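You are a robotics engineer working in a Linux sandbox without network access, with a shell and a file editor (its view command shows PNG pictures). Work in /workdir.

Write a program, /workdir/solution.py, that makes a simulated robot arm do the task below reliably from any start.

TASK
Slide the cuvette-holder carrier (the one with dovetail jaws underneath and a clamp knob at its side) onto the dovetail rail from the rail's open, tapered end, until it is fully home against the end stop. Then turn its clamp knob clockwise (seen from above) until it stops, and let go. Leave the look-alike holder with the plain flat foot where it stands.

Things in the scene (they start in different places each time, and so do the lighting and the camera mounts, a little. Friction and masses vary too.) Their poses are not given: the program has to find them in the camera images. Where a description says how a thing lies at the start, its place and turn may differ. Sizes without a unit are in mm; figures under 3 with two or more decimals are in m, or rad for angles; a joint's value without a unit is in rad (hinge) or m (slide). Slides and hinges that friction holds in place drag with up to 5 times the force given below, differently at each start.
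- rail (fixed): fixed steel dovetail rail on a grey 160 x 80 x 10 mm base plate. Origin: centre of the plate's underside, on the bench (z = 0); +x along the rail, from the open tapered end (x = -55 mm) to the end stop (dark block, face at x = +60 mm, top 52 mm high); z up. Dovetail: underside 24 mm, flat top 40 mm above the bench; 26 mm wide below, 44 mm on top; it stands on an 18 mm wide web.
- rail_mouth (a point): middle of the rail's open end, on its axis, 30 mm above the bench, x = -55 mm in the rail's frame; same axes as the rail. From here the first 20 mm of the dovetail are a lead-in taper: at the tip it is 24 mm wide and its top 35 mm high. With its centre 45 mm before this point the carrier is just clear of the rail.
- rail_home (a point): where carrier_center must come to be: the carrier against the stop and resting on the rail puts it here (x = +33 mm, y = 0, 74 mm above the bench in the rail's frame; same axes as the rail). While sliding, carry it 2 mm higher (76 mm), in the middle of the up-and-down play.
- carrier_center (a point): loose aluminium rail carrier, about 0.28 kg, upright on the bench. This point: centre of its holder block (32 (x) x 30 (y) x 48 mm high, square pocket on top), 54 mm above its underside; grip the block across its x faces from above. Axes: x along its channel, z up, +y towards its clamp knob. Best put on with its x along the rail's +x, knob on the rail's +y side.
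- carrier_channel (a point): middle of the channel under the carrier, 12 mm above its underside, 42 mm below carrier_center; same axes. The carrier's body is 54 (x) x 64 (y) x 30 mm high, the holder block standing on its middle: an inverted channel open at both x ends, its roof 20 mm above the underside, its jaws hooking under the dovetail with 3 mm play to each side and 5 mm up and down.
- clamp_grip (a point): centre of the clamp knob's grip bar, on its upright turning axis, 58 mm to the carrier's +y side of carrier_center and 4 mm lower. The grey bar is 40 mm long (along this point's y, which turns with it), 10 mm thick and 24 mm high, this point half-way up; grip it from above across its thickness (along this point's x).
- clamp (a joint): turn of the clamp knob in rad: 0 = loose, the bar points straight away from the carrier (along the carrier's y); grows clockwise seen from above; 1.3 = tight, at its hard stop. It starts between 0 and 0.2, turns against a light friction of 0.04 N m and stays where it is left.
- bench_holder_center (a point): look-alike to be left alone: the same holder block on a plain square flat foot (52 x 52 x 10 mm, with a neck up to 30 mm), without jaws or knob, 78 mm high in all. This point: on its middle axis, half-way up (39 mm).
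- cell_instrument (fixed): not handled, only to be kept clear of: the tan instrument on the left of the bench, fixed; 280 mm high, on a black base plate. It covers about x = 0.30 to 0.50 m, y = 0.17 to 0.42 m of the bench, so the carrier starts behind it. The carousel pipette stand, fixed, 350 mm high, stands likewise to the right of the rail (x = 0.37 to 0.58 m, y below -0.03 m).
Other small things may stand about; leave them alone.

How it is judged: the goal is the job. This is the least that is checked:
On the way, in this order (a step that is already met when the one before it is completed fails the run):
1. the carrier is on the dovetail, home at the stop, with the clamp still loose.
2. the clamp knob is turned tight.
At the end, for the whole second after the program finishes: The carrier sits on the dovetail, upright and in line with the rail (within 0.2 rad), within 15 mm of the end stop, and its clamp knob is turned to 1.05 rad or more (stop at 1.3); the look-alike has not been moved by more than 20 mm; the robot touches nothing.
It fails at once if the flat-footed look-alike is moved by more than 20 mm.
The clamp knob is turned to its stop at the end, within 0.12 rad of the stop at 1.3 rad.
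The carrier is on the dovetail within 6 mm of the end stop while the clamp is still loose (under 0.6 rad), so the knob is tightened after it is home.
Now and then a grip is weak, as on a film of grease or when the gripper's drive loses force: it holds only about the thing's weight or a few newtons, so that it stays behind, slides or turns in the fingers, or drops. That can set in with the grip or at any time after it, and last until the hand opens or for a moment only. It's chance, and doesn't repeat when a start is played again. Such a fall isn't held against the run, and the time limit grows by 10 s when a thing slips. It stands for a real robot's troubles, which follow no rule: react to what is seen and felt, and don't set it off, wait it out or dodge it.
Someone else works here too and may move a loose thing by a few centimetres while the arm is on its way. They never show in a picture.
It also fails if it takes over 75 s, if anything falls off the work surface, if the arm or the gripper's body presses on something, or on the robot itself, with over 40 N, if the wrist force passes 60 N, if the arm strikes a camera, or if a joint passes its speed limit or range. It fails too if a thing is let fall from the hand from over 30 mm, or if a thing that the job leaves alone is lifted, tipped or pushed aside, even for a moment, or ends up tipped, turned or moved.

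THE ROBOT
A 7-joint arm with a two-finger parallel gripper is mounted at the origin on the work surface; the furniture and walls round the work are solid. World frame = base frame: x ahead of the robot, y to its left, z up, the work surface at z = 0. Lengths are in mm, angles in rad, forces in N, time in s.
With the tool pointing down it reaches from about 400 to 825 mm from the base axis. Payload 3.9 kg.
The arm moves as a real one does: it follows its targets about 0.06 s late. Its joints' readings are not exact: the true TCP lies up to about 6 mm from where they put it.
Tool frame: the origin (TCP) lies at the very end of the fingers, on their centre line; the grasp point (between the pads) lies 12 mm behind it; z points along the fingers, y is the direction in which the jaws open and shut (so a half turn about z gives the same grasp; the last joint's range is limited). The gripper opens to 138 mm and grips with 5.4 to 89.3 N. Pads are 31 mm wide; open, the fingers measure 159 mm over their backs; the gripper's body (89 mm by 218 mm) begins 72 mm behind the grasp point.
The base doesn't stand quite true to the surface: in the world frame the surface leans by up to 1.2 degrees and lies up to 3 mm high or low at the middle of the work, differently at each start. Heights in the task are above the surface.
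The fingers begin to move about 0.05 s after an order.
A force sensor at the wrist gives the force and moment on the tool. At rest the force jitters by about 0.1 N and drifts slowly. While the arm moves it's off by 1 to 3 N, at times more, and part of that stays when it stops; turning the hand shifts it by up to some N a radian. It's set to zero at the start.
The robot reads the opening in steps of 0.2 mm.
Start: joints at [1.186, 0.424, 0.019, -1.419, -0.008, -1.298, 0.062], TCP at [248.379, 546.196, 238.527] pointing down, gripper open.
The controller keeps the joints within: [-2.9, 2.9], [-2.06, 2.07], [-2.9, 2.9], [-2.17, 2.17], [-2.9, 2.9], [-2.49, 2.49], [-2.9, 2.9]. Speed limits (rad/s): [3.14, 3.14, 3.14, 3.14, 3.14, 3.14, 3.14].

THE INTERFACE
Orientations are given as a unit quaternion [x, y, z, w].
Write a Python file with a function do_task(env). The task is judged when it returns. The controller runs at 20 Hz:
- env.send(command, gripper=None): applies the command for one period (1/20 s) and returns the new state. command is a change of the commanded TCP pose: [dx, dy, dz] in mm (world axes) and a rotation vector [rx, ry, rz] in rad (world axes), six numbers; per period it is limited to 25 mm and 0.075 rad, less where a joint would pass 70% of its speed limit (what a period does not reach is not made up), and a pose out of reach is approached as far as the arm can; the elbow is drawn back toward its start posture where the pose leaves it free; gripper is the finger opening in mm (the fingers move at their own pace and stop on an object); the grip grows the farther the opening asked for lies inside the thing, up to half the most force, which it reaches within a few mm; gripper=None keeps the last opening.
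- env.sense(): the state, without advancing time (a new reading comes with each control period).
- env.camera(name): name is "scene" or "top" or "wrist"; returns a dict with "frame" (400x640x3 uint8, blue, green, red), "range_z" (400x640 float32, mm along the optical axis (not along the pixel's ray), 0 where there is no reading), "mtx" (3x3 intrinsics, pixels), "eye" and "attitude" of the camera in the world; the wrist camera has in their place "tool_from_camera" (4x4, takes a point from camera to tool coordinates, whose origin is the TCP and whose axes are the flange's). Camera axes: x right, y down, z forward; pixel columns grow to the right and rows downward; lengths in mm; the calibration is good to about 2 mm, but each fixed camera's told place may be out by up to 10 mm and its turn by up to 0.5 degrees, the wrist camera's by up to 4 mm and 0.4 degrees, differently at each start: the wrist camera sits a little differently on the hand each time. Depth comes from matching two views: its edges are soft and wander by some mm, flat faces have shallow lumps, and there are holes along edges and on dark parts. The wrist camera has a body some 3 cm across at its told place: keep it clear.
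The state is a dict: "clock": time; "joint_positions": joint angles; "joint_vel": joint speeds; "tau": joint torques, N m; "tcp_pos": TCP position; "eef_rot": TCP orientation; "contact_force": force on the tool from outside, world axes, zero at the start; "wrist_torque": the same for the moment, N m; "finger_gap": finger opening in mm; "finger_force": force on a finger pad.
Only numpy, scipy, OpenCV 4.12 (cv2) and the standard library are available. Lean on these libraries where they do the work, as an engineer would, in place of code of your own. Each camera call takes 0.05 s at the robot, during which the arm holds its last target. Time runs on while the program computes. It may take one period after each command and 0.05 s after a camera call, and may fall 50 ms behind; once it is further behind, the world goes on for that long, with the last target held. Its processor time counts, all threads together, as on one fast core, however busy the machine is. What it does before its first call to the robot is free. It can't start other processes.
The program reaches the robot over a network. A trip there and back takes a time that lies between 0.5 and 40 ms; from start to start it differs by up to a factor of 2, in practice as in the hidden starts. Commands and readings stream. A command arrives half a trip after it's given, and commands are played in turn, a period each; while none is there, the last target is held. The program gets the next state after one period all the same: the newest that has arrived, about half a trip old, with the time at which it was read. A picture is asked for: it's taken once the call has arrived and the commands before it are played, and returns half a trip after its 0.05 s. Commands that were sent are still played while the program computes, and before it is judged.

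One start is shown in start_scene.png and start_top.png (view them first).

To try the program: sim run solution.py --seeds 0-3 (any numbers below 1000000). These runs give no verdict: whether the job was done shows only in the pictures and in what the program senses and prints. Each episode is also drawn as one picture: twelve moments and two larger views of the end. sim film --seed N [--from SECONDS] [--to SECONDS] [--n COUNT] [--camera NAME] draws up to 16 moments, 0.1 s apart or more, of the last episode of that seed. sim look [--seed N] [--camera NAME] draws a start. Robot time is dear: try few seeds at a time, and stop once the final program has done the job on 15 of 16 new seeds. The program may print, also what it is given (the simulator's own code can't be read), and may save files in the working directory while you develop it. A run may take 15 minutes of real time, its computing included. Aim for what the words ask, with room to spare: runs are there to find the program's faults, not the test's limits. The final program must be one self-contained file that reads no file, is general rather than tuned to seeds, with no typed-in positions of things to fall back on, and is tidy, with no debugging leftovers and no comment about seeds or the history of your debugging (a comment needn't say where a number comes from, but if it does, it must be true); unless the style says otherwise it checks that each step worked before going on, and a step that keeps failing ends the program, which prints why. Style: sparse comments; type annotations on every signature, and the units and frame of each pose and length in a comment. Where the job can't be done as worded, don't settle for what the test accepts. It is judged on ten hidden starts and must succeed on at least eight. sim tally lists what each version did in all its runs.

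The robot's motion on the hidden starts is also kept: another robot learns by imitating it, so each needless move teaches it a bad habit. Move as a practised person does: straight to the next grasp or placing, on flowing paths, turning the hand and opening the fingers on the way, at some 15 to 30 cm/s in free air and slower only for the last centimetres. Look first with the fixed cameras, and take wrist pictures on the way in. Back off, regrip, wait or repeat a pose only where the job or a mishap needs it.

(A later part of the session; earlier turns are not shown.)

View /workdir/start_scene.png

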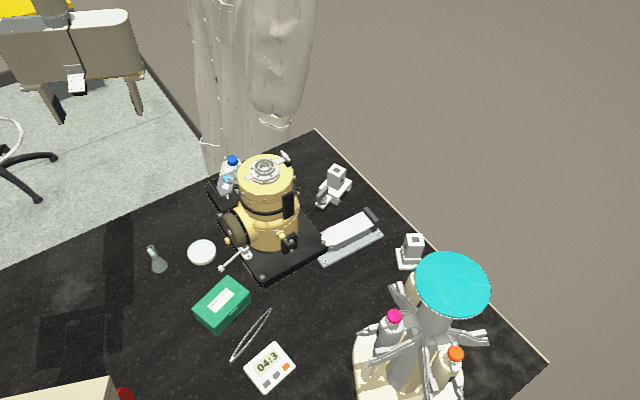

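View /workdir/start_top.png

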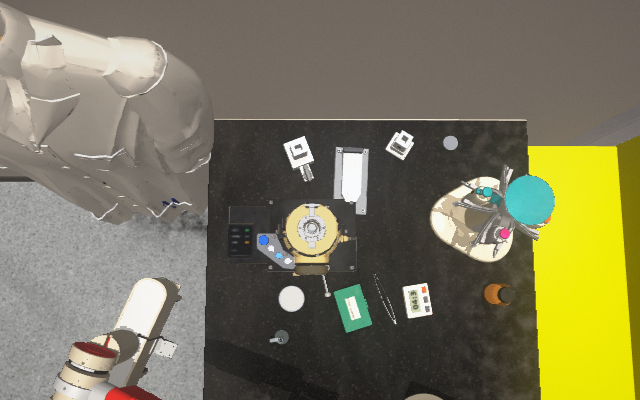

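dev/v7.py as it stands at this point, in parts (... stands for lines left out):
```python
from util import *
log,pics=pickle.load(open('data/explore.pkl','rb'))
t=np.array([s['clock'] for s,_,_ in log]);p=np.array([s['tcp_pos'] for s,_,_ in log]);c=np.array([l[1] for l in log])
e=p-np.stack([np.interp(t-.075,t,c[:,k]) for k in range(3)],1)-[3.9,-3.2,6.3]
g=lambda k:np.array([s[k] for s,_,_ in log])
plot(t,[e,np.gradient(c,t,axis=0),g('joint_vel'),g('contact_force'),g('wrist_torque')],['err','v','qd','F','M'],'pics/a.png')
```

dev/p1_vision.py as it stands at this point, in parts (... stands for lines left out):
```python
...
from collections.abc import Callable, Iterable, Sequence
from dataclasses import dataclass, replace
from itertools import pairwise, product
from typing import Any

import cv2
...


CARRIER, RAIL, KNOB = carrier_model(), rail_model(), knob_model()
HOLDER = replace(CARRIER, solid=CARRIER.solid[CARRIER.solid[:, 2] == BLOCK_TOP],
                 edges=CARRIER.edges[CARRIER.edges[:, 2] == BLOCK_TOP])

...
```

View /workdir/pics/part_0_8.png

```bash
cd /workdir; cat > dev/t10.py <<'E'
from t8 import *
log,v,_=pickle.load(open('data/r8.pkl','rb'));j=Job(Fake(8))
for s,T in log:
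    if s['contact_force'][2]>14:
        X=rigid(Rotation.from_quat(s['eef_rot']),s['tcp_pos']);Rm=X[:3,:3];F=Rm.T@s['contact_force'];M=Rm.T@(s['wrist_torque']-[.16,.13,0])
        r=np.cross(F,M)/(F@F)*1000;print(hand_configs(X),'F',F,'line thru',r+[0,0,-250],'dir',F/np.linalg.norm(F))
        sh=hand_balls(52);c=j.obstacles.clearances(X,sh);k=c.argmin();print(c[k],sh[k] if k<len(sh) else k,transform(X,sh[k:k+1,:3]))
        for z in (-90,-110,-150,-190):
            p=r+[0,0,-250];p=p+F*(z-p[2])/F[2];w=transform(X,p);print('   ',p,w,j.obstacles.mapped(w[None]))
E
python dev/t10.py; sim film --seed 8 --from 2.7 --to 3.5 --n 4 --camera top
```

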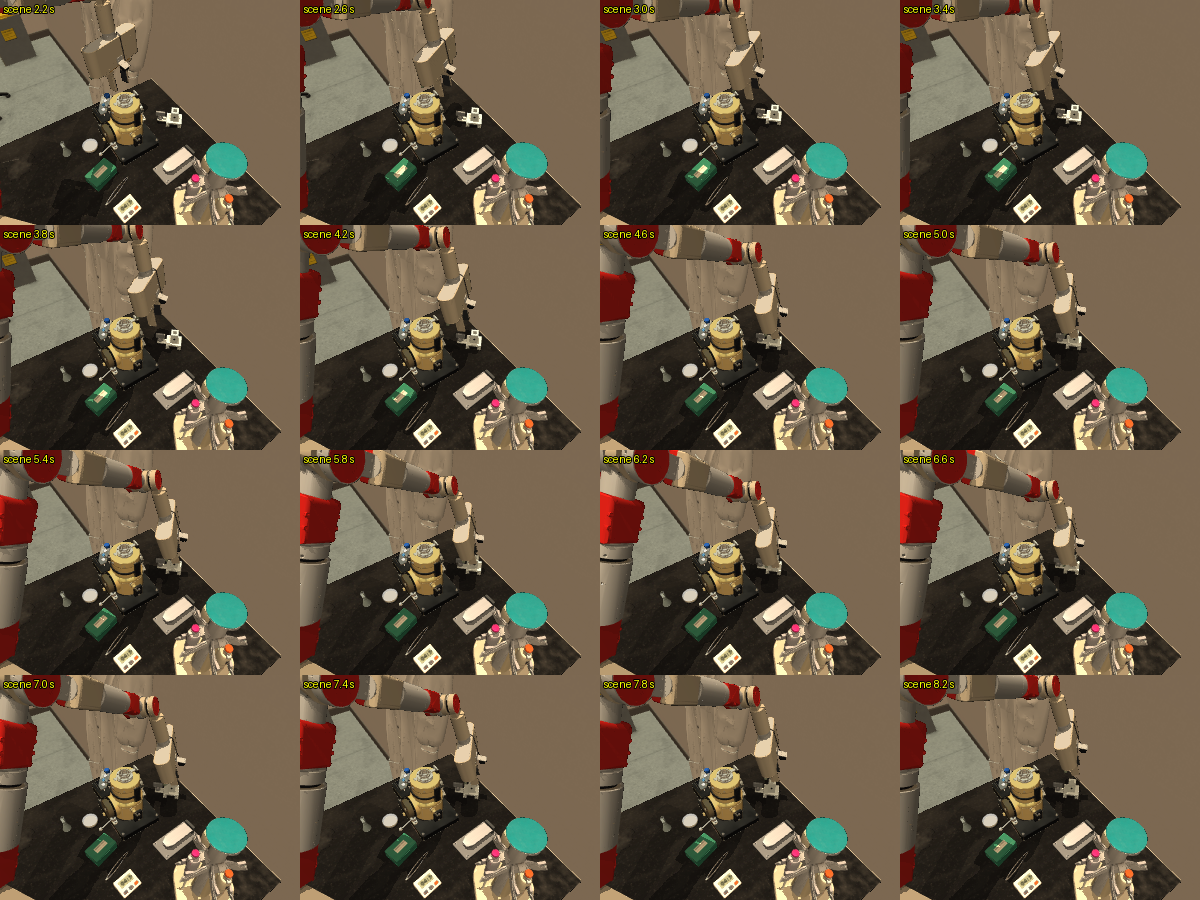

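```text
[572.82 281.93 166.08   2.16   0.19   0.  ] F [  1.03  -1.28 -18.9 ] line thru [  18.22 -108.91 -241.62] dir [ 0.05 -0.07 -1.  ]
26.162261962890625 [  12.91  -91.54 -108.     13.  ] [[478.2  259.63 269.8 ]]
    [  9.92 -98.63 -90.  ] [475.78 250.34 252.74] [22.93]
    [  11.01  -99.99 -110.  ] [471.97 253.74 272.16] [42.24]
    [  13.2 -102.7 -150. ] [464.35 260.55 310.99] [84.51]
    [  15.39 -105.41 -190.  ] [456.73 267.36 349.82] [124.14]
[578.25 274.88 165.61   2.18   0.2    0.01] F [ -3.78   1.07 -25.91] line thru [   9.57 -108.13 -255.87] dir [-0.14  0.04 -0.99]
26.08373260498047 [  12.91  -91.54 -108.     13.  ] [[483.89 251.42 269.32]]
    [  33.79 -114.99  -90.  ] [454.93 251.89 247.63] [21.65]
    [  30.87 -114.16 -110.  ] [455.05 253.37 267.81] [41.82]
    [  25.02 -112.51 -150.  ] [455.29 256.33 308.16] [84.29]
    [  19.18 -110.85 -190.  ] [455.52 259.29 348.51] [124.15]
[570.48 277.07 164.49   2.17   0.2    0.02] F [  0.51   0.26 -15.01] line thru [  25.96 -112.49 -251.09] dir [ 0.03  0.02 -1.  ]
25.553302764892578 [  18.    -79.01 -108.     13.  ] [[484.79 266.58 268.31]]
    [  20.53 -115.31  -90.  ] [455.01 245.17 250.91] [24.92]
    [  21.21 -114.96 -110.  ] [453.03 249.44 270.36] [44.45]
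    [  22.55 -114.26 -150.  ] [449.06 257.99 309.27] [90.01]
    [  23.9  -113.56 -190.  ] [445.1  266.55 348.17] [130.18]
[572.52 275.59 164.43   2.17   0.2    0.02] F [  0.67  -0.96 -22.49] line thru [  22.21 -109.59 -244.66] dir [ 0.03 -0.04 -1.  ]
25.457176208496094 [  18.    -79.01 -108.     13.  ] [[486.82 264.49 268.17]]
    [  17.63 -102.99  -90.  ] [468.99 247.49 251.08] [24.05]
    [  18.22 -103.84 -110.  ] [466.01 251.   270.57] [42.4]
    [  19.41 -105.55 -150.  ] [460.06 258.02 309.55] [82.67]
    [  20.59 -107.26 -190.  ] [454.11 265.04 348.53] [124.58]
[575.78 273.21 164.38   2.18   0.2    0.02] F [  1.84  -1.76 -29.54] line thru [  20.9  -113.96 -241.92] dir [ 0.06 -0.06 -1.  ]
25.660682678222656 [  18.    -79.01 -108.     13.  ] [[489.94 261.34 267.93]]
    [  11.45 -104.92  -90.  ] [474.23 238.09 252.09] [27.97]
    [  12.7  -106.11 -110.  ] [470.53 241.92 271.45] [43.76]
    [  15.18 -108.49 -150.  ] [463.12 249.58 310.15] [83.54]
    [  17.67 -110.87 -190.  ] [455.72 257.23 348.86] [124.62]
picture: /workdir/pics/part_1_8.png
```

```bash
cd /workdir; cat > dev/t11.py <<'E'
from t8 import *
from util import hcol
log,pics=pickle.load(open('data/explore.pkl','rb'));f=Fake(2);j=Job(f);b=j.bench
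ims=[np.zeros((960,800,3),np.uint8) for _ in range(2)]
src=[(View.of(p['wrist'],rigid(Rotation.from_quat(p['s']['eef_rot']),p['s']['tcp_pos'])@j.robot.mount),p['wrist']['frame']) for p in pics[1:3]]+[(fixed_view(f.d['scene']),f.d['scene']['frame'])]
for w,fr in src:
    W=w.points(1);c=fr[w.depth>0];h=b.height(W);k=(W[:,0]>290)&(W[:,0]<540)&(W[:,1]>150)&(W[:,1]<410)&(h<315)&(h>-2)
    for x,y,z,cc in zip(W[k,0],W[k,1],h[k],c[k]):
        cc=tuple(int(min(255,v*1.3+25)) for v in cc)
        cv2.circle(ims[0],(int((x-290)*3),int(950-z*3)),1,cc,-1);cv2.circle(ims[1],(int((410-y)*3),int(950-z*3)),1,cc,-1)
for im in ims:
    for z in range(0,320,40): cv2.line(im,(0,950-z*3),(800,950-z*3),(0,120,0));cv2.putText(im,str(z),(0,950-z*3),0,.5,(255,255,255))
for x in range(300,540,50): cv2.putText(ims[0],'|%d'%x,((x-290)*3,20),0,.5,(255,255,255))
for y in range(150,410,50): cv2.putText(ims[1],'|%d'%y,((410-y)*3,20),0,.5,(255,255,255))
a=cv2.resize(pics[1]['wrist']['frame'][90:330,20:300],(800,686),interpolation=cv2.INTER_CUBIC);c=cv2.resize(f.d['scene']['frame'][130:300,180:378],(800,686),interpolation=cv2.INTER_CUBIC)
cv2.imwrite('pics/a.png',np.vstack([np.hstack(ims),np.hstack([a,c])]))
E
python dev/t11.py
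```

View /workdir/pics/a.png

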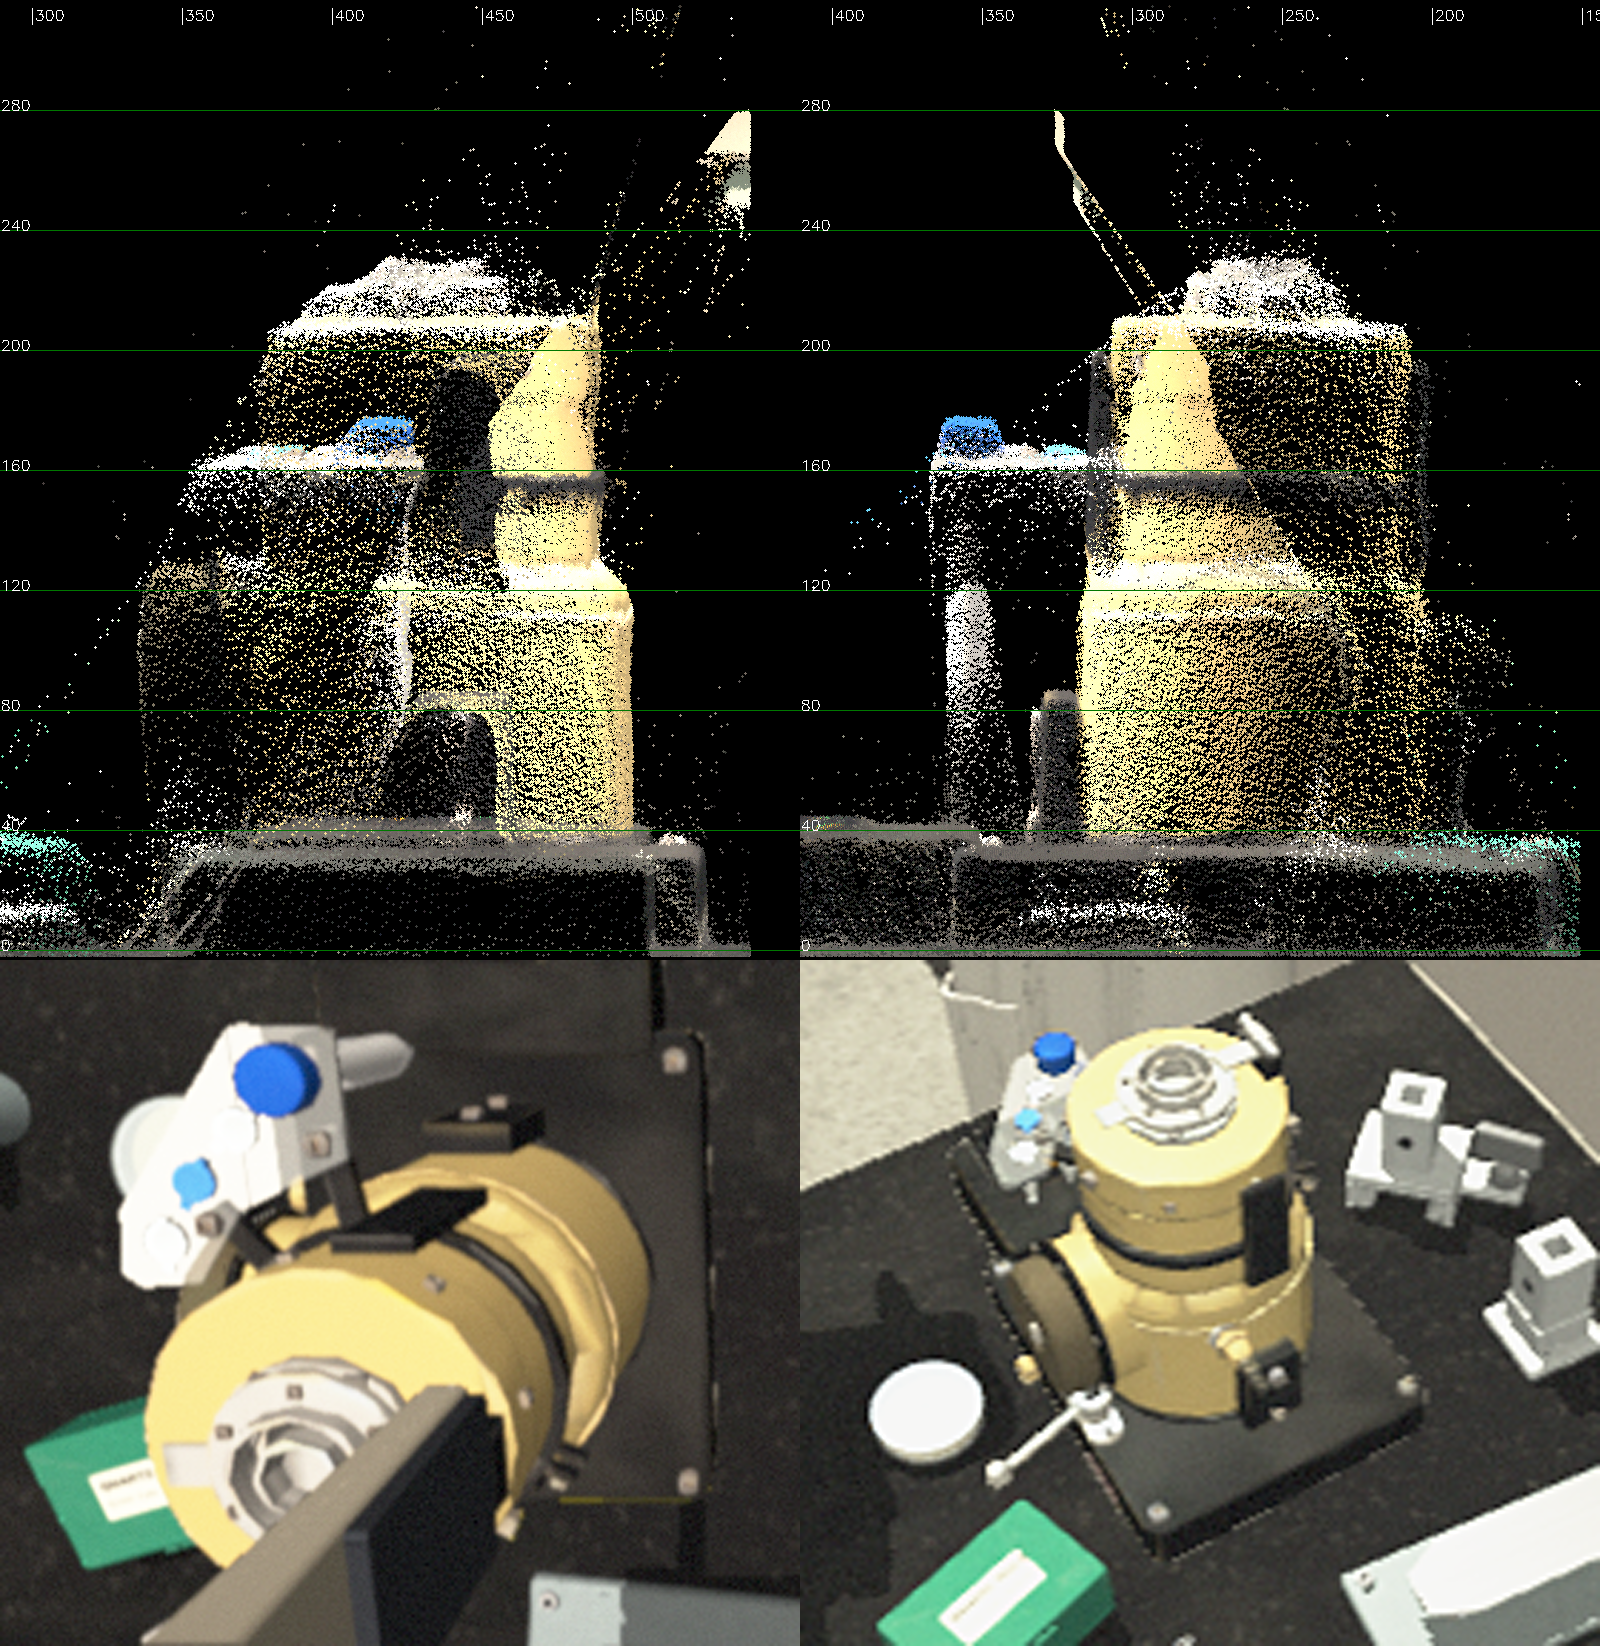

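```bash
cd /workdir/dev; python - <<'E'
from ed import Ed
r=Ed('p1_vision.py')
r("""HOLDER = replace(""","""BODY = replace(CARRIER, solid=CARRIER.solid[CARRIER.solid[:, 1] < 35])  # whatever the knob's turn
HOLDER = replace(""")
r=Ed('p2_plan.py')
r.between("    rim = np.array([(18 *","        balls(np.array([(-43.0","""    edges = np.r_[lattice((-18, 18), np.linspace(-96, 96, 9), [-99]), lattice([0], (-97, 97), [-99]),
                  lattice((-18, 18), (-96, 96), (-125, -155, -186))]
    return np.vstack([
        balls(lattice((-10.5, 10.5), (-gap / 2 - 5, gap / 2 + 5), (-5, -20, -40, -65)), 6),  # fingers
        balls(lattice([0], np.linspace(-78, 78, 7), (-120, -145, -170)), 31),  # body
        balls(edges, 13),  # its edges
""")
r("""        self.field = self.distances()

    def raster""","""        self.field = self.distances()

    def raster""")
r("""        levels = self.CORNER[2] + self.CELL * np.arange(self.SHAPE[2])
        above = (levels[:, None, None] - self.heights).astype(np.float32)
""","""        # The cameras show less of the instrument than its stated height, so tall things count as that high.
        heights = np.where(self.heights > 150, np.maximum(self.heights, INSTRUMENT_HEIGHT), self.heights)
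        levels = self.CORNER[2] + self.CELL * np.arange(self.SHAPE[2])
        above = (levels[:, None, None] - heights).astype(np.float32)
""")
r("DOWN = np.diag","DOWN = np.diag")
r("\n\ndef hand_poses(","INSTRUMENT_HEIGHT = 280.0  # mm\n\n\ndef hand_poses(")
r("""        self.obstacles = obstacles

""","""        self.obstacles = obstacles
        self.margin = 22.0  # that paths aim for, mm

""")
r("        count, margin = 7, 20.0\n","        count = 7\n")
r("""            return (0.04 * (margin - clear).clip(0) ** 2 + (8 - clear).clip(0) ** 2).sum(-1) + height_cost * configs[..., 2]
""","""            short = self.margin - clear
            return (0.04 * short.clip(0) ** 2 + (short - 12).clip(0) ** 2).sum(-1) + height_cost * configs[..., 2]
""")
r("height_cost = 0.02 if","height_cost = 0.04 if")
r("""    def rests(self, carrier: Array, entry: Array) -> tuple[Array, Array, Array]:
        \"\"\"Free poses on the bench, the detour (mm) to each, and the penalty of each carrier grasp there.\"\"\"""","""    def rests(self, carrier: Array, entry: Array) -> tuple[Array, Array]:
        \"\"\"Free poses on the bench on the way between two carrier poses, and the detour (mm) to each.\"\"\"""")
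r("""        return places[free], detour[free], self.grasp_costs(places[free], CARRIER_GRASPS)
""","""        return places[free], detour[free]

    def nearest_rest(self, carrier: Array, grasp: Grasp) -> Array:
        \"\"\"The handiest pose on the bench for a carrier that is held in `grasp`.\"\"\"
        places, detour = self.rests(carrier, carrier)
        turning = abs(self.yaws(places, [grasp]) - self.yaws(carrier, [grasp]))
        return places[np.argmin(detour + (self.grasp_costs(places, [grasp]) + 200 * turning)[:, 0])]
""")
r("""            places, detour, costs = self.rests(carrier, entry)
            yaws = self.yaws(places, CARRIER_GRASPS)
""","""            places, detour = self.rests(carrier, entry)
            costs, yaws = self.grasp_costs(places, CARRIER_GRASPS), self.yaws(places, CARRIER_GRASPS)
""")
r("""        turns = np.array([pose(yaw=turn) for turn in np.radians(np.arange(0, 360, 30))])""","""        turns = nudges([0], [0], yaw_of(carrier) + np.radians(np.arange(0, 360, 30)))""")
E
cat > p3_task.py <<'E'
from p2_plan import *


# ---------------------------------------------------------------- motion

PERIOD = 0.05  # s
FREE_SPEED = 270.0  # mm/s
NEAR_SPEED = 100.0  # mm/s
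ACCELERATION = 550.0  # mm/s^2
BRAKING = 330.0  # mm/s^2; any harder and the arm swings through the play in its joints
FIRM = 32.0  # least finger force of a sound grip, N
SENSOR = np.array([0.0, 0.0, -205.0])  # force sensor in the tool frame, mm


class Bump(Failure):
    """The hand met something unexpectedly."""


def straight(start: Array, goal: Array) -> Array:
    """Configurations about 1 mm apart on a line."""
    return np.linspace(start, goal, int(np.linalg.norm((goal - start) * METRIC)) + 2)


def rounded(start: Array, corner: Array, goal: Array) -> Array:
    """Configurations on a curve that sets out for the corner and arrives from it."""
    return BSpline([0, 0, 0, 1, 1, 1], np.array([start, corner, goal]), 2)(np.linspace(0, 1, 40))


def raised(config: Array, height: float) -> Array:
    return config + (0, 0, height, 0, 0, 0)


def timed(*pieces: tuple[Array, float]) -> Array:
    """Hand configurations, one per period, along pieces of path given as configurations and top speed (mm/s)."""
    configs = np.vstack([piece for piece, _ in pieces])
    caps = np.concatenate([np.full(len(piece), speed) for piece, speed in pieces])
    travel = np.r_[0, np.cumsum(np.linalg.norm(np.diff(configs * METRIC, axis=0), axis=1) + 1e-6)]
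    grid, step = np.linspace(0, travel[-1], int(travel[-1] / 2) + 3, retstep=True)
    configs = make_interp_spline(travel, configs, k=1)(grid)
    bend = np.linalg.norm(np.diff(configs[:, :3], 2, axis=0), axis=1) / step ** 2
    speed = np.interp(grid, travel, caps)
    speed[1:-1] = np.minimum(speed[1:-1], np.sqrt(BRAKING / (ndimage.uniform_filter1d(bend, 3) + 1e-6)))
    speed[[0, -1]] = 0
    up, down = 2 * ACCELERATION * grid, 2 * BRAKING * grid
    speed = np.sqrt(np.minimum(np.minimum.accumulate(speed ** 2 - up) + up,
                               np.minimum.accumulate((speed ** 2 + down)[::-1])[::-1] - down).clip(0))
    times = np.r_[0, np.cumsum(2 * step / (speed[1:] + speed[:-1] + 1e-6))]
    clock = np.arange(0, times[-1] + 2 * PERIOD, PERIOD).clip(0, times[-1])
    return ndimage.uniform_filter1d(make_interp_spline(times, configs, k=1)(clock), 5, axis=0, mode="nearest")


def braking(configs: Array) -> Array:
    """The start of a timed path, slowed to a stop."""
    reached = np.cumsum(np.linspace(0.9, 0, 8)).clip(1, len(configs)) - 1
    return np.array([np.interp(reached, np.arange(len(configs)), column) for column in configs.T]).T


def difference(to: Array, start: Array) -> Array:
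    """Shift (mm) and rotation vector from one pose to another, in the axes of the frame they are given in."""
    return np.r_[to[:3, 3] - start[:3, 3], Rotation.from_matrix(to[:3, :3] @ start[:3, :3].T).as_rotvec()]


def mismatch(one: Array, other: Array) -> float:
    """Distance (mm) between two poses of a part, a turn counting by its effect 60 mm out."""
    return float(np.linalg.norm(difference(one, other) * (1, 1, 1, 60, 60, 60)))


class Robot:
    """Follows hand configurations, trimming out the play in the joints with the arm's own readings."""

    def __init__(self, env: Any) -> None:
        self.env = env
        self.state = env.sense()
        self.target = self.previous = self.tcp
        self.error, self.trim = np.zeros(6), np.zeros(6)
        self.mount = np.eye(4)  # pose of the wrist camera in the tool frame

    @property
    def tcp(self) -> Array:
        return rigid(Rotation.from_quat(self.state["eef_rot"]), self.state["tcp_pos"])

    @property
    def config(self) -> Array:
        return hand_configs(self.target)

    @property
    def force(self) -> Array:
        return self.state["contact_force"]

    @property
    def gap(self) -> float:
        return self.state["finger_gap"]

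    @property
    def firm(self) -> bool:
        return self.state["finger_force"] > FIRM

    def step(self, target: Array, gap: float | None = None) -> None:
        self.state = self.env.send(difference(target, self.target) + self.trim, gap)
        # The reading lags by a period and a half. Trimming while the arm swings would feed the swing.
        error = (difference(self.target, self.tcp) + difference(self.previous, self.tcp)) / 2
        swing = np.linalg.norm((error - self.error)[:3]) / PERIOD
        self.trim = 0.2 / (1 + (swing / 14) ** 2) * error.clip(-5 / METRIC, 5 / METRIC)
        self.previous, self.target, self.error = self.target, target, error

    def settle(self, tolerance: float, periods: int) -> None:
        """Wait, for at most so many periods, until the hand is nearly still and within tolerance (mm) of its target."""
        for _ in range(periods):
            before = self.state["tcp_pos"]
            self.step(self.target)
            if np.linalg.norm(self.state["tcp_pos"] - before) < 0.7 and np.linalg.norm(self.error[:3]) < tolerance:
                return

    def halt(self) -> None:
        """Take the target back to where the hand is."""
        self.trim = np.zeros(6)
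        self.step(self.tcp)
        self.previous, self.trim = self.target, np.zeros(6)

    def follow(self, configs: Array, gap: float | None = None, until: Callable[[], bool] | None = None,
               give: Callable[[Array], Array] | None = None, limit: float = 14.0) -> Array:
        """Follow configurations, one per period, until `until` holds; returns those that are left.

        `give` maps the force met (N) to a shift of the rest of the path (mm); both are in world axes.
        A force of over `limit` (N) is a Bump, from which the hand draws back.
        """
        rest, configs = self.force, configs.copy()
        for index, config in enumerate(configs):
            self.step(hand_poses(config), gap)
            push = self.force - rest
            if until is not None and until():
                return configs[index:]
            if np.linalg.norm(push) > limit:
                self.halt()
                away = np.r_[8 * push / np.linalg.norm(push), 0, 0, 0]
                for relief in timed((straight(self.config, self.config + away), 60.0)):
                    self.step(hand_poses(relief))
                raise Bump(f"unexpected contact of {np.linalg.norm(push):.0f} N")
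            if give is not None:
                configs[:, :3] += give(push)
        return configs[:0]

    def look(self) -> View:
        shot = self.env.camera("wrist")
        self.state, self.previous = self.env.sense(), self.target
        return View.of(shot, self.tcp @ self.mount)

    def close(self, gap: float) -> None:
        """Close the fingers towards `gap` (mm) until they stand still."""
        start = self.gap
        for _ in range(16):
            before = self.gap
            self.step(self.target, gap)
            if abs(self.gap - before) < 0.4 and self.gap < start - 1:
                return

    def open(self, gap: float) -> None:
        for _ in range(12):
            self.step(self.target, gap)
            if self.gap > gap - 5:
                return


def yield_to(force: Array, slack: float | Array) -> Array:
    """Shift (mm) in one period that relieves the part of a force (N) beyond the slack."""
    return (0.1 * (force - force.clip(-slack, slack))).clip(-0.6, 0.6)


# ---------------------------------------------------------------- the job

SEEN = 0.3  # least score of a part in open view
GLIMPSED = 0.15  # least score of a part that the fingers hide in part
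HOVER = 22.0  # of the TCP above the block, mm
SLIPPED = 7.0  # mismatch of the carrier in the hand that calls for a new grip, mm


class Job:
    """The job as a series of steps, each of which starts by looking where the carrier is."""

    def __init__(self, env: Any) -> None:
        self.robot = Robot(env)
        wrist_shot = env.camera("wrist")
        self.robot.mount = true_mount(wrist_shot, self.robot.gap)
        wrist = View.of(wrist_shot, self.robot.tcp @ self.robot.mount)
        top, self.bench = registered(fixed_view(env.camera("top")), wrist)
        ground, points = self.bench.frame(), top.points(2)
        self.rail, rail_score = search(top, RAIL, ground, points, spacing=6)
        self.carrier, carrier_score = search(top, CARRIER, ground, points)
        if min(rail_score, carrier_score) < SEEN:
            raise Failure("the rail or the carrier is not in the top picture")
        look_alike, score = search(top, HOLDER, ground, points[~within(points, self.carrier, 40)])
        blocks = [look_alike] if score > 0.6 else []
        points = scenery(top, 1, self.bench, self.robot.tcp, self.carrier, blocks)
        heading = self.robot.tcp[:2, 3] / np.linalg.norm(self.robot.tcp[:2, 3])
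        arm = (abs(points[:, :2] @ (-heading[1], heading[0])) < 160) & (self.bench.height(points) > 120)
        self.obstacles = Obstacles(self.bench, points[~arm], blocks)
        self.planner = Planner(self.obstacles)
        self.clamp = 0.1  # rad
        self.rests = 0
        self.done = False

    def run(self) -> None:
        failures = 0
        for _ in range(14):
            try:
                if self.is_home():
                    self.tighten()
                else:
                    self.advance()
            except Failure as failure:
                print(f"{self.robot.state['clock']:.1f} s: {failure}")
                failures += 1
                self.planner.margin += 8 * isinstance(failure, Bump)
            if self.done:
                return
            if failures > 5 or self.robot.state["clock"] > 68:
                break
        self.back_off()
        raise Failure("too many attempts")

    # Where the carrier is

    def place_on_rail(self) -> tuple[float, float] | None:
        """The carrier's x (mm, rail frame) and facing if it is on the dovetail."""
        place = relative(self.rail, self.carrier)
        x, y, z = place[:3, 3]
        if -66 < x < HOME_X + 10 and abs(y) < 9 and 12 < z < SEATED_Z + 8 and abs(place[1, 0]) < 0.3:
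            return x, 0.0 if place[0, 0] > 0 else np.pi
        return None

    def is_home(self) -> bool:
        place = self.place_on_rail()
        return place is not None and place[0] > HOME_X - (4 if self.clamp < 0.6 else 8)

    def find_rail(self, view: View) -> None:
        self.rail, score = best_of(view, RAIL, self.rail @ nudges(*[np.arange(-8, 9, 2)] * 2, [0]))
        if score < GLIMPSED:
            raise Failure("the rail is not where it was expected")

    def find_carrier(self, view: View) -> None:
        """Update the pose of the standing carrier from a wrist view."""
        place = self.place_on_rail()
        if place is not None:
            turns = place[1] + np.linspace(-0.12, 0.12, 5)
            poses = self.rail @ pose((0, 0, SEATED_Z)) @ nudges(np.arange(-65, HOME_X + 3, 2.5), (-2, 0, 2), turns)
            found, score = best_of(view, BODY, poses, 0.01)
            if score > GLIMPSED:
                self.carrier = found
                return
        points = view.points(4)
        ground = Bench.fit(points[::3], self.bench).frame()
        wanted = within(points, self.carrier, 110)
        for block in self.obstacles.blocks:
            wanted &= ~within(points, block, 28)
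        found, score = search(view, CARRIER, ground, points[wanted])
        if score < SEEN:
            raise Failure("the carrier is not upright where it was expected")
        self.carrier = found

    def find_knob(self, view: View) -> Array:
        """The knob's pose, from a wrist view; also updates the clamp's angle."""
        knob, score = best_of(view, KNOB, self.carrier @ nudges((-2, 0, 2), [KNOB_Y], -np.arange(-0.05, 1.45, 0.05)))
        if score < SEEN:
            raise Failure("the knob is not in view")
        self.clamp = -yaw_of(relative(self.carrier, knob))
        return knob

    def find_held(self, view: View, grasp: Grasp) -> Grasp:
        """The grasp as it is, for the carrier may have slid or turned between the pads."""
        carrier, score = best_of(view, BODY, self.robot.tcp @ SLIPS @ np.linalg.inv(grasp.hand), 0.02)
        if score < SEEN:
            self.lose(grasp)
        self.carrier = carrier
        return replace(grasp, hand=relative(carrier, self.robot.tcp))

    def lose(self, grasp: Grasp) -> NoReturn:
        """Note that the carrier has left the hand, and expect it underneath."""
        self.carrier = self.robot.tcp @ np.linalg.inv(grasp.hand)
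        if self.place_on_rail() is None:
            ground = self.bench.frame()
            self.carrier = ground @ pose(relative(ground, self.carrier)[:3, 3] * (1, 1, 0), yaw_of(self.carrier))
        raise Failure("the carrier is no longer in the hand")

    # Moves of the empty hand

    def hover_over(self, hand: Array) -> Array:
        """Configuration straight above a TCP pose, with the fingers clear of the carrier's block."""
        config = hand_configs(hand)
        return raised(config, self.carrier[2, 3] + BLOCK_TOP + HOVER + 16 * abs(np.sin(config[4])) - config[2])

    def go_to(self, goal: Array, gap: float) -> None:
        """Move to a configuration, first drawing the fingers off the carrier if they are beside it."""
        start = self.robot.config
        clear = raised(start, max(self.hover_over(self.robot.target)[2] - 12 - start[2], 0))
        path = self.planner.path(clear, goal, hand_balls(gap), [self.carrier], rises=clear[2] > start[2])
        configs = timed((straight(start, clear), 150.0), (path, FREE_SPEED))
        beside = int(np.argmax(configs[:, 2] >= clear[2] - 2))
        self.robot.follow(configs[:beside])
        self.robot.follow(configs[beside:], gap)
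        self.robot.settle(8, 6)

    def take(self, hand: Array, grasp: Grasp, squeeze: float) -> None:
        """From the hover, go down to a TCP pose and close the fingers towards `squeeze` (mm)."""
        start, goal = self.robot.config, hand_configs(hand)
        above = raised(goal, start[2] - goal[2])
        lined_up = raised(above, -16)
        self.robot.follow(timed((rounded(start, above, lined_up), NEAR_SPEED), (straight(lined_up, goal), NEAR_SPEED)),
                          grasp.opening, limit=11)
        self.robot.settle(2.5, 6)
        self.robot.close(squeeze)
        if not squeeze + 3 < self.robot.gap < grasp.width + 4:
            raise Failure(f"the fingers closed to {self.robot.gap:.1f} mm instead of {grasp.width} mm")

    def back_off(self) -> None:
        start, hover = self.robot.config, self.hover_over(self.robot.target)
        if hover[2] > start[2]:
            self.robot.follow(timed((straight(start, hover), 150.0)))
        self.robot.settle(8, 4)

    # Bringing the carrier home

    def choose_leg(self) -> Leg:
        place, hand_yaw = self.place_on_rail(), self.robot.config[3]
        if place is not None:
            return self.planner.leg_on_rail(self.rail, *place, hand_yaw)
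        return self.planner.leg_from_bench(self.rail, self.carrier, hand_yaw, may_rest=self.rests < 2)

    def advance(self) -> None:
        """Take the carrier and bring it as far towards home as one grasp can."""
        leg, expected = self.choose_leg(), self.carrier
        self.go_to(self.hover_over(self.carrier @ leg.grasp.hand), leg.grasp.opening)
        view = self.robot.look()
        self.find_carrier(view)
        if self.is_home():
            return
        if mismatch(self.carrier, expected) > 12:
            leg = self.choose_leg()
            if np.linalg.norm((self.hover_over(self.carrier @ leg.grasp.hand) - self.robot.config) * METRIC) > 70:
                return
        seen = scenery(view, 2, self.bench, self.robot.tcp, self.carrier, self.obstacles.blocks)
        try:
            self.take(self.carrier @ leg.grasp.hand, leg.grasp, leg.grasp.width - 8)
            if self.place_on_rail() is not None:
                self.slide(leg, self.find_held(self.robot.look(), leg.grasp))
                return
            self.obstacles.add(seen)
            if leg.rest is not None:
                self.set_down(leg.rest, self.carry(pose((0, 0, 12)) @ leg.rest, leg.grasp, sinks=True))
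                self.rests += 1
            else:
                self.slide(leg, self.line_up(self.carry(on_rail(self.rail, ENTRY_X, leg.facing), leg.grasp, sinks=False)))
        finally:
            self.robot.open(leg.grasp.opening)

    def carrying_path(self, start: Array, goal: Array, grasp: Grasp, rises: bool, sinks: bool) -> Array:
        """Hand configurations from `start` until the held carrier is at the pose `goal`."""
        load = np.c_[transform(np.linalg.inv(grasp.hand), CARRIER_BALLS[:, :3]), CARRIER_BALLS[:, 3]]
        return self.planner.path(start, hand_configs(goal @ grasp.hand), np.r_[hand_balls(grasp.width), load],
                                 rises=rises, sinks=sinks, carrying=True)

    def carry(self, goal: Array, grasp: Grasp, sinks: bool) -> Grasp:
        """Lift the carrier and bring it to a pose, watching the grip. Returns the grasp as seen."""
        robot, origin = self.robot, self.carrier
        start = robot.config
        lifted = raised(start, 14)
        configs = timed((straight(start, lifted), 60.0), (self.carrying_path(lifted, goal, grasp, True, sinks), FREE_SPEED))
        configs = robot.follow(configs, until=lambda: not robot.firm or robot.config[2] > lifted[2] + 2)
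        held = self.find_held(robot.look(), grasp) if robot.firm else grasp
        if not robot.firm or mismatch(held.hand, grasp.hand) > SLIPPED:
            self.set_down(origin, held)
            raise Failure("the grip gave way at the lift")
        try:
            configs = robot.follow(configs[1:], until=lambda: not robot.firm)
        except Bump:
            self.put_aside(held)
            raise
        if len(configs):
            robot.follow(braking(configs))
            self.put_aside(held)
            raise Failure("the grip gave way in the air")
        return held

    def put_aside(self, grasp: Grasp) -> None:
        """Set the held carrier down at the nearest free place."""
        if self.robot.gap < grasp.width - 4:
            self.lose(grasp)
        grasp = self.find_held(self.robot.look(), grasp)
        place = self.planner.nearest_rest(self.carrier, grasp)
        path = self.carrying_path(self.robot.config, pose((0, 0, 12)) @ place, grasp, False, True)
        self.robot.follow(timed((path, FREE_SPEED)), until=lambda: self.robot.gap < grasp.width - 4)
        if self.robot.gap < grasp.width - 4:
            self.lose(grasp)
        self.set_down(place, grasp)

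    def set_down(self, place: Array, grasp: Grasp) -> None:
        """Lower the held carrier to a pose on the bench, until the bench is felt."""
        robot, rest = self.robot, self.robot.force[2]
        start, goal = robot.config, hand_configs(place @ grasp.hand)
        self.carrier = place
        if start[2] > goal[2] + 3:
            near = raised(goal, 3)
            robot.follow(timed((straight(start, near), 60.0), (straight(near, raised(goal, -6)), 25.0)),
                         until=lambda: robot.force[2] - rest > 5)
        robot.halt()

    def line_up(self, grasp: Grasp) -> Grasp:
        """Before the rail's mouth, measure the rail and the held carrier in one picture."""
        self.robot.settle(3, 8)
        view = self.robot.look()
        held = self.find_held(view, grasp)
        try:
            if mismatch(held.hand, grasp.hand) > SLIPPED:
                raise Failure("the carrier has slipped in the hand")
            self.find_rail(view)
        except Failure:
            self.put_aside(held)
            raise
        return held

    def slide(self, leg: Leg, grasp: Grasp) -> None:
        """Slide the held carrier along the rail to the leg's end; at home, until the stop is felt."""
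        robot, axes, rest = self.robot, self.rail[:3, :3], self.robot.force

        def along(x: float, z: float = SLIDING_Z) -> Array:
            return hand_configs(on_rail(self.rail, x, leg.facing, z) @ grasp.hand)

        def place() -> float:
            return relative(self.rail, robot.tcp @ np.linalg.inv(grasp.hand))[0, 3]

        def stopped() -> bool:
            return (rest - robot.force) @ axes[:, 0] > (5 if place() > HOME_X - 4 else 16) or robot.gap < grasp.width - 4

        home = leg.end > HOME_X - 1
        first, slow = along(min(place() + 2, leg.end - 6)), along(leg.end - 5)
        lined_up = along(min(place() + 10, leg.end - 5.5))
        last = along(leg.end + 6 * home, SEATED_Z + 0.5)
        robot.follow(timed((rounded(robot.config, first, lined_up), 50.0), (straight(lined_up, slow), 80.0),
                           (straight(slow, last), 20.0 if home else 50.0)),
                     until=stopped, give=lambda push: axes[:, 1:] @ yield_to(push @ axes[:, 1:], 4.0), limit=30)
        robot.halt()
        self.carrier = on_rail(self.rail, min(place(), HOME_X), leg.facing, SEATED_Z)
        if place() < leg.end - 6:
            if place() < SAFE_X - 15 and robot.gap > grasp.width - 4:
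                robot.follow(timed((straight(robot.config, along(ENTRY_X)), 60.0)), limit=30)
                self.put_aside(grasp)
            raise Failure("the carrier did not slide along the rail")

    # Tightening the clamp

    def tighten(self) -> None:
        robot = self.robot
        grasp = self.planner.knob_grasp(self.carrier, self.clamp, robot.config[3])
        self.go_to(self.hover_over(self.carrier @ pose((0, KNOB_Y, 0), -self.clamp) @ grasp.hand), grasp.opening)
        view = robot.look()
        self.find_carrier(view)
        if not self.is_home():
            raise Failure("the carrier is not at the stop")
        knob = self.find_knob(view)
        try:
            self.take(knob @ grasp.hand, grasp, 0)
            felt = self.turn(knob, grasp)
        finally:
            robot.open(robot.gap + 12)
        self.back_off()
        view = robot.look()
        self.find_carrier(view)
        self.find_knob(view)
        if self.clamp < CLAMP_STOP - (0.15 if felt else 0.05):
            raise Failure(f"the knob stands at {self.clamp:.2f} rad")
        if not self.is_home():
            raise Failure("the carrier has come off the stop")
        self.done = True

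    def turn(self, knob: Array, grasp: Grasp) -> bool:
        """Turn the held knob clockwise; returns whether its stop was felt.

        The carrier twists with the knob as far as its play allows, so it is kept pressed against the end stop.
        """
        robot, axes = self.robot, self.rail[:3, :3]
        force, torque = robot.force, robot.state["wrist_torque"]
        side = np.sign(relative(self.rail, knob)[1, 3])

        def arc(start: float, end: float) -> Array:
            return hand_configs(np.array([pose(3 * side * min(angle / 0.4, 1) * axes[:, 0]) @ knob @ pose(yaw=-angle)
                                          @ grasp.hand for angle in np.linspace(start, end, 40)]))

        def stopped() -> bool:
            lever = (transform(robot.tcp, SENSOR) - knob[:3, 3]) / 1000
            return (robot.state["wrist_torque"] - torque + np.cross(lever, robot.force - force))[2] > 0.45

        def give(push: Array) -> Array:
            return axes @ yield_to(push @ axes + (4 * robot.firm, 0, 0), np.array([1.0, 3.0, 3.0]))

        # A bar taken over its corners may have swung square to the pads as they closed.
        swung = np.arccos(abs(grasp.hand[0, 1])) if robot.gap < grasp.width / 2 else 0.0
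        left = max(CLAMP_STOP - self.clamp - swung, 0.02)
        remaining = robot.follow(timed((arc(0, left), 220.0), (arc(left, left + 0.35), 70.0)),
                                 until=stopped, give=give, limit=30)
        robot.halt()
        return len(remaining) > 0


# How a part can move between the pads, as poses in the tool frame.
SLIPS = np.array([rigid(Rotation.from_rotvec((0, turn, 0)), (x, 0, z - 12)) @ pose((0, 0, 12))
                  for x, z, turn in lattice(np.arange(-16, 17, 4), np.arange(-6, 25, 3), np.linspace(-0.56, 0.56, 15))])


def do_task(env: Any) -> None:
    try:
        Job(env).run()
    except Failure as failure:
        print(f"Giving up: {failure}")
E
sed -i 's/from typing import Any/from typing import Any, NoReturn/' p1_vision.py
python - <<'E'
from ed import Ed
r=Ed('wrap.py')
r("difference(r, g.hand)","difference(r.hand, g.hand)");r("lambda s, r, h, g: f\"{_g(g)} gap","lambda s, r, h, g, q: f\"{_g(g)} gap");r("np.linalg.inv(h))","np.linalg.inv(h.hand))")
r("'CARRIER' if model is CARRIER else","'CARRIER' if model is CARRIER or model is BODY else")
r("for _n in ('go_to', 'carry', 'set_down', 'turn'): _trace(Job, _n)","for _n in ('go_to', 'carry', 'set_down', 'put_aside'): _trace(Job, _n)\n_trace(Job, 'turn', lambda s, r, k, g: f'felt {r} F {s.robot.force} shift {relative(k, s.robot.tcp @ np.linalg.inv(g.hand))[:3,3]}')")
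E
cd ..; bash dev/run.sh 2,8; cat data/out.txt; python dev/show.py 2
```

View /workdir/pics/a.png

```text
seed 2: ran (21.93 s, 0.68 s of it while the program computed)
  peaks (forces smoothed over 0.04 s; joint_speed as a share of its limit): {'wrist_N': 13.56, 'joint_speed': 0.53}; upsets: ['carrier was moved 19 mm at 2.4 s']
  printed:
       0.00- 0.00 choose_leg [90  0] end 33 facing 0.0 rest None | carrier [609.2  305.56   3.58] yaw -2.389 tilt [ -4.49 -16.61]
       0.00- 3.89 go_to 
       3.96- 3.96 find_carrier [627.68 297.66   3.37] yaw -2.391 tilt [ -8.75 -12.02] rel [ 94.92 260.82  -0.23] yaw -2.283 tilt [-3.09  4.1 ] score 0.87
       3.96- 3.96 choose_leg [ 90 -16] end 33 facing 0.0 rest None | carrier [627.68 297.66   3.37] yaw -2.391 tilt [ -8.75 -12.02]
       3.96- 3.96 choose_leg [ 90 -16] end 33 facing 0.0 rest None | carrier [627.68 297.66   3.37] yaw -2.391 tilt [ -8.75 -12.02]
       3.96- 5.80 go_to 
       5.86- 5.86 find_carrier [627.24 298.24   3.67] yaw -2.394 tilt [ -8.17 -13.97] rel [ 94.42 261.36   0.06] yaw -2.286 tilt [-2.31  2.23] score 0.89
       5.86- 7.06 take [ 90 -16] gap 31.9 err [-0.03 -0.08 -0.76] F [-0.81 -0.09  1.85]
       7.58- 7.58 find_held [-0.18 -0.17 -0.93  2.19 -1.5   0.06] score 0.59
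       7.06-11.18 carry 
      11.64-11.64 find_held [ 0.16 -0.   -0.34 -3.55 -3.43  2.63] score 0.58
      11.64-11.64 find_rail [506.54  47.27  -0.57] yaw -0.116 tilt [ -6.59 -16.09] rel [-96.31   2.34  17.16] yaw -0.004 tilt [21.84 -4.8 ] score 0.58 0.71
      11.64-14.14 slide at [32.66  0.65 19.95] F [-7.02  0.24  0.43]
      14.34-16.04 go_to 
      16.11-16.11 find_carrier [538.54  44.23  18.9 ] yaw -0.093 tilt [ -7.38 -13.75] rel [32.23  1.02 19.3 ] yaw 0.024 tilt [-1.06  2.24] score 0.31
      16.11-16.11 find_knob clamp 0.112 [ 1.57 57.86 -0.2 ] score 0.31 1.00
      16.11-17.31 take [90  0] gap 9.7 err [-0.08 -0.13  0.09] F [-0.22 -0.23 -0.4 ]
      17.31-19.36 turn felt True F [-11.34  -1.92  -5.43] shift [3.58 0.42 0.39]
      20.62-20.62 find_carrier [536.52  45.07  19.66] yaw -0.225 tilt [-10.92 -16.54] rel [30.13  1.64 20.06] yaw -0.108 tilt [-4.25 -0.94] score 0.54
      20.62-20.62 find_knob clamp 1.258 [-0.41 58.45 -0.4 ] score 0.54 0.94
    TAG 342.8639 end 20.625
seed 8: ran (27.82 s, 0.72 s of it while the program computed)
  peaks (forces smoothed over 0.04 s; joint_speed as a share of its limit): {'wrist_N': 8.44, 'joint_speed': 0.57}; upsets: ['carrier was moved 16 mm at 3.2 s']
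  printed:
       0.00- 0.00 choose_leg [90 16] end 33 facing 0.0 rest None | carrier [636.3  213.2    2.18] yaw 0.843 tilt [8.97 1.19]
       0.00- 4.02 go_to 
       4.08- 4.08 find_carrier [649.35 226.64   3.49] yaw 0.836 tilt [-4.01 -2.03] rel [145.38 168.1    1.39] yaw 0.761 tilt [-11.8   -2.76] score 0.75
       4.08- 4.08 choose_leg [-90 -24] end 33 facing 0.0 rest None | carrier [649.35 226.64   3.49] yaw 0.836 tilt [-4.01 -2.03]
       4.08- 4.08 choose_leg [-90 -24] end 33 facing 0.0 rest None | carrier [649.35 226.64   3.49] yaw 0.836 tilt [-4.01 -2.03]
       4.08- 7.85 go_to 
       7.91- 7.91 find_carrier [649.32 228.11   5.23] yaw 0.837 tilt [-0.51 -1.03] rel [145.45 169.57   3.13] yaw 0.762 tilt [-8.24 -2.02] score 0.67
       7.91- 9.36 take [-90 -24] gap 31.9 err [ 0.13 -0.04  0.4 ] F [ 0.52  1.79 -1.76]
       9.88- 9.88 find_held [  0.24   0.86   1.78 -41.67   0.47   3.04] score 0.63
       9.36-12.78 carry 
      13.25-13.25 find_held [ 0.05 -1.29 -0.11 35.34 -4.96 -2.92] score 0.66
      13.25-13.25 find_rail [520.8   48.23   4.69] yaw 0.067 tilt [7.32 1.58] rel [-93.93   2.38  17.64] yaw 0.013 tilt [ 9.95 -3.14] score 0.66 0.82
      13.25-15.60 slide at [31.69 -0.7  20.16] F [-6.35  2.42 -0.37]
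      15.80-19.60 go_to 
      19.67-19.67 find_carrier [546.55  47.77  23.98] yaw 0.095 tilt [7.3  2.61] rel [25.51 -2.21 19.48] yaw 0.027 tilt [0.05 1.03] score 0.20
    19.7 s: the carrier is not at the stop
      19.67-19.67 choose_leg [90  0] end 33 facing 0.0 rest None | carrier [546.55  47.77  23.98] yaw 0.095 tilt [7.3  2.61]
      19.67-20.62 go_to 
      20.68-20.68 find_carrier [553.45  48.75  23.79] yaw 0.066 tilt [4.75 0.08] rel [32.46 -1.69 19.34] yaw -0.001 tilt [-2.67 -1.32] score 0.75
      20.68-21.88 go_to 
      21.94-21.94 find_carrier [553.3   48.59  23.95] yaw 0.066 tilt [8.12 3.04] rel [32.31 -1.84 19.5 ] yaw -0.002 tilt [0.9 1.4] score 0.32
      21.94-21.94 find_knob clamp 0.017 [-0.79 57.92 -0.71] score 0.32 0.98
      21.94-23.29 take [90  0] gap 9.7 err [-0.6  -0.5  -0.11] F [ 1.39 -0.14  1.16]
      23.29-25.39 turn felt True F [-2.57  2.23 -3.22] shift [3.77 1.16 0.28]
      26.51-26.51 find_carrier [550.97  49.73  24.53] yaw -0.032 tilt [5.56 2.58] rel [30.05 -0.55 20.07] yaw -0.100 tilt [-1.7   1.12] score 0.58
      26.51-26.51 find_knob clamp 1.287 [-0.13 58.39 -0.57] score 0.58 0.97
    TAG 345.1827 end 26.5083
seed 2 drawn, picture: /workdir/pics/film_35_2.png
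seed 8 drawn, picture: /workdir/pics/film_35_8.png
2 run
```

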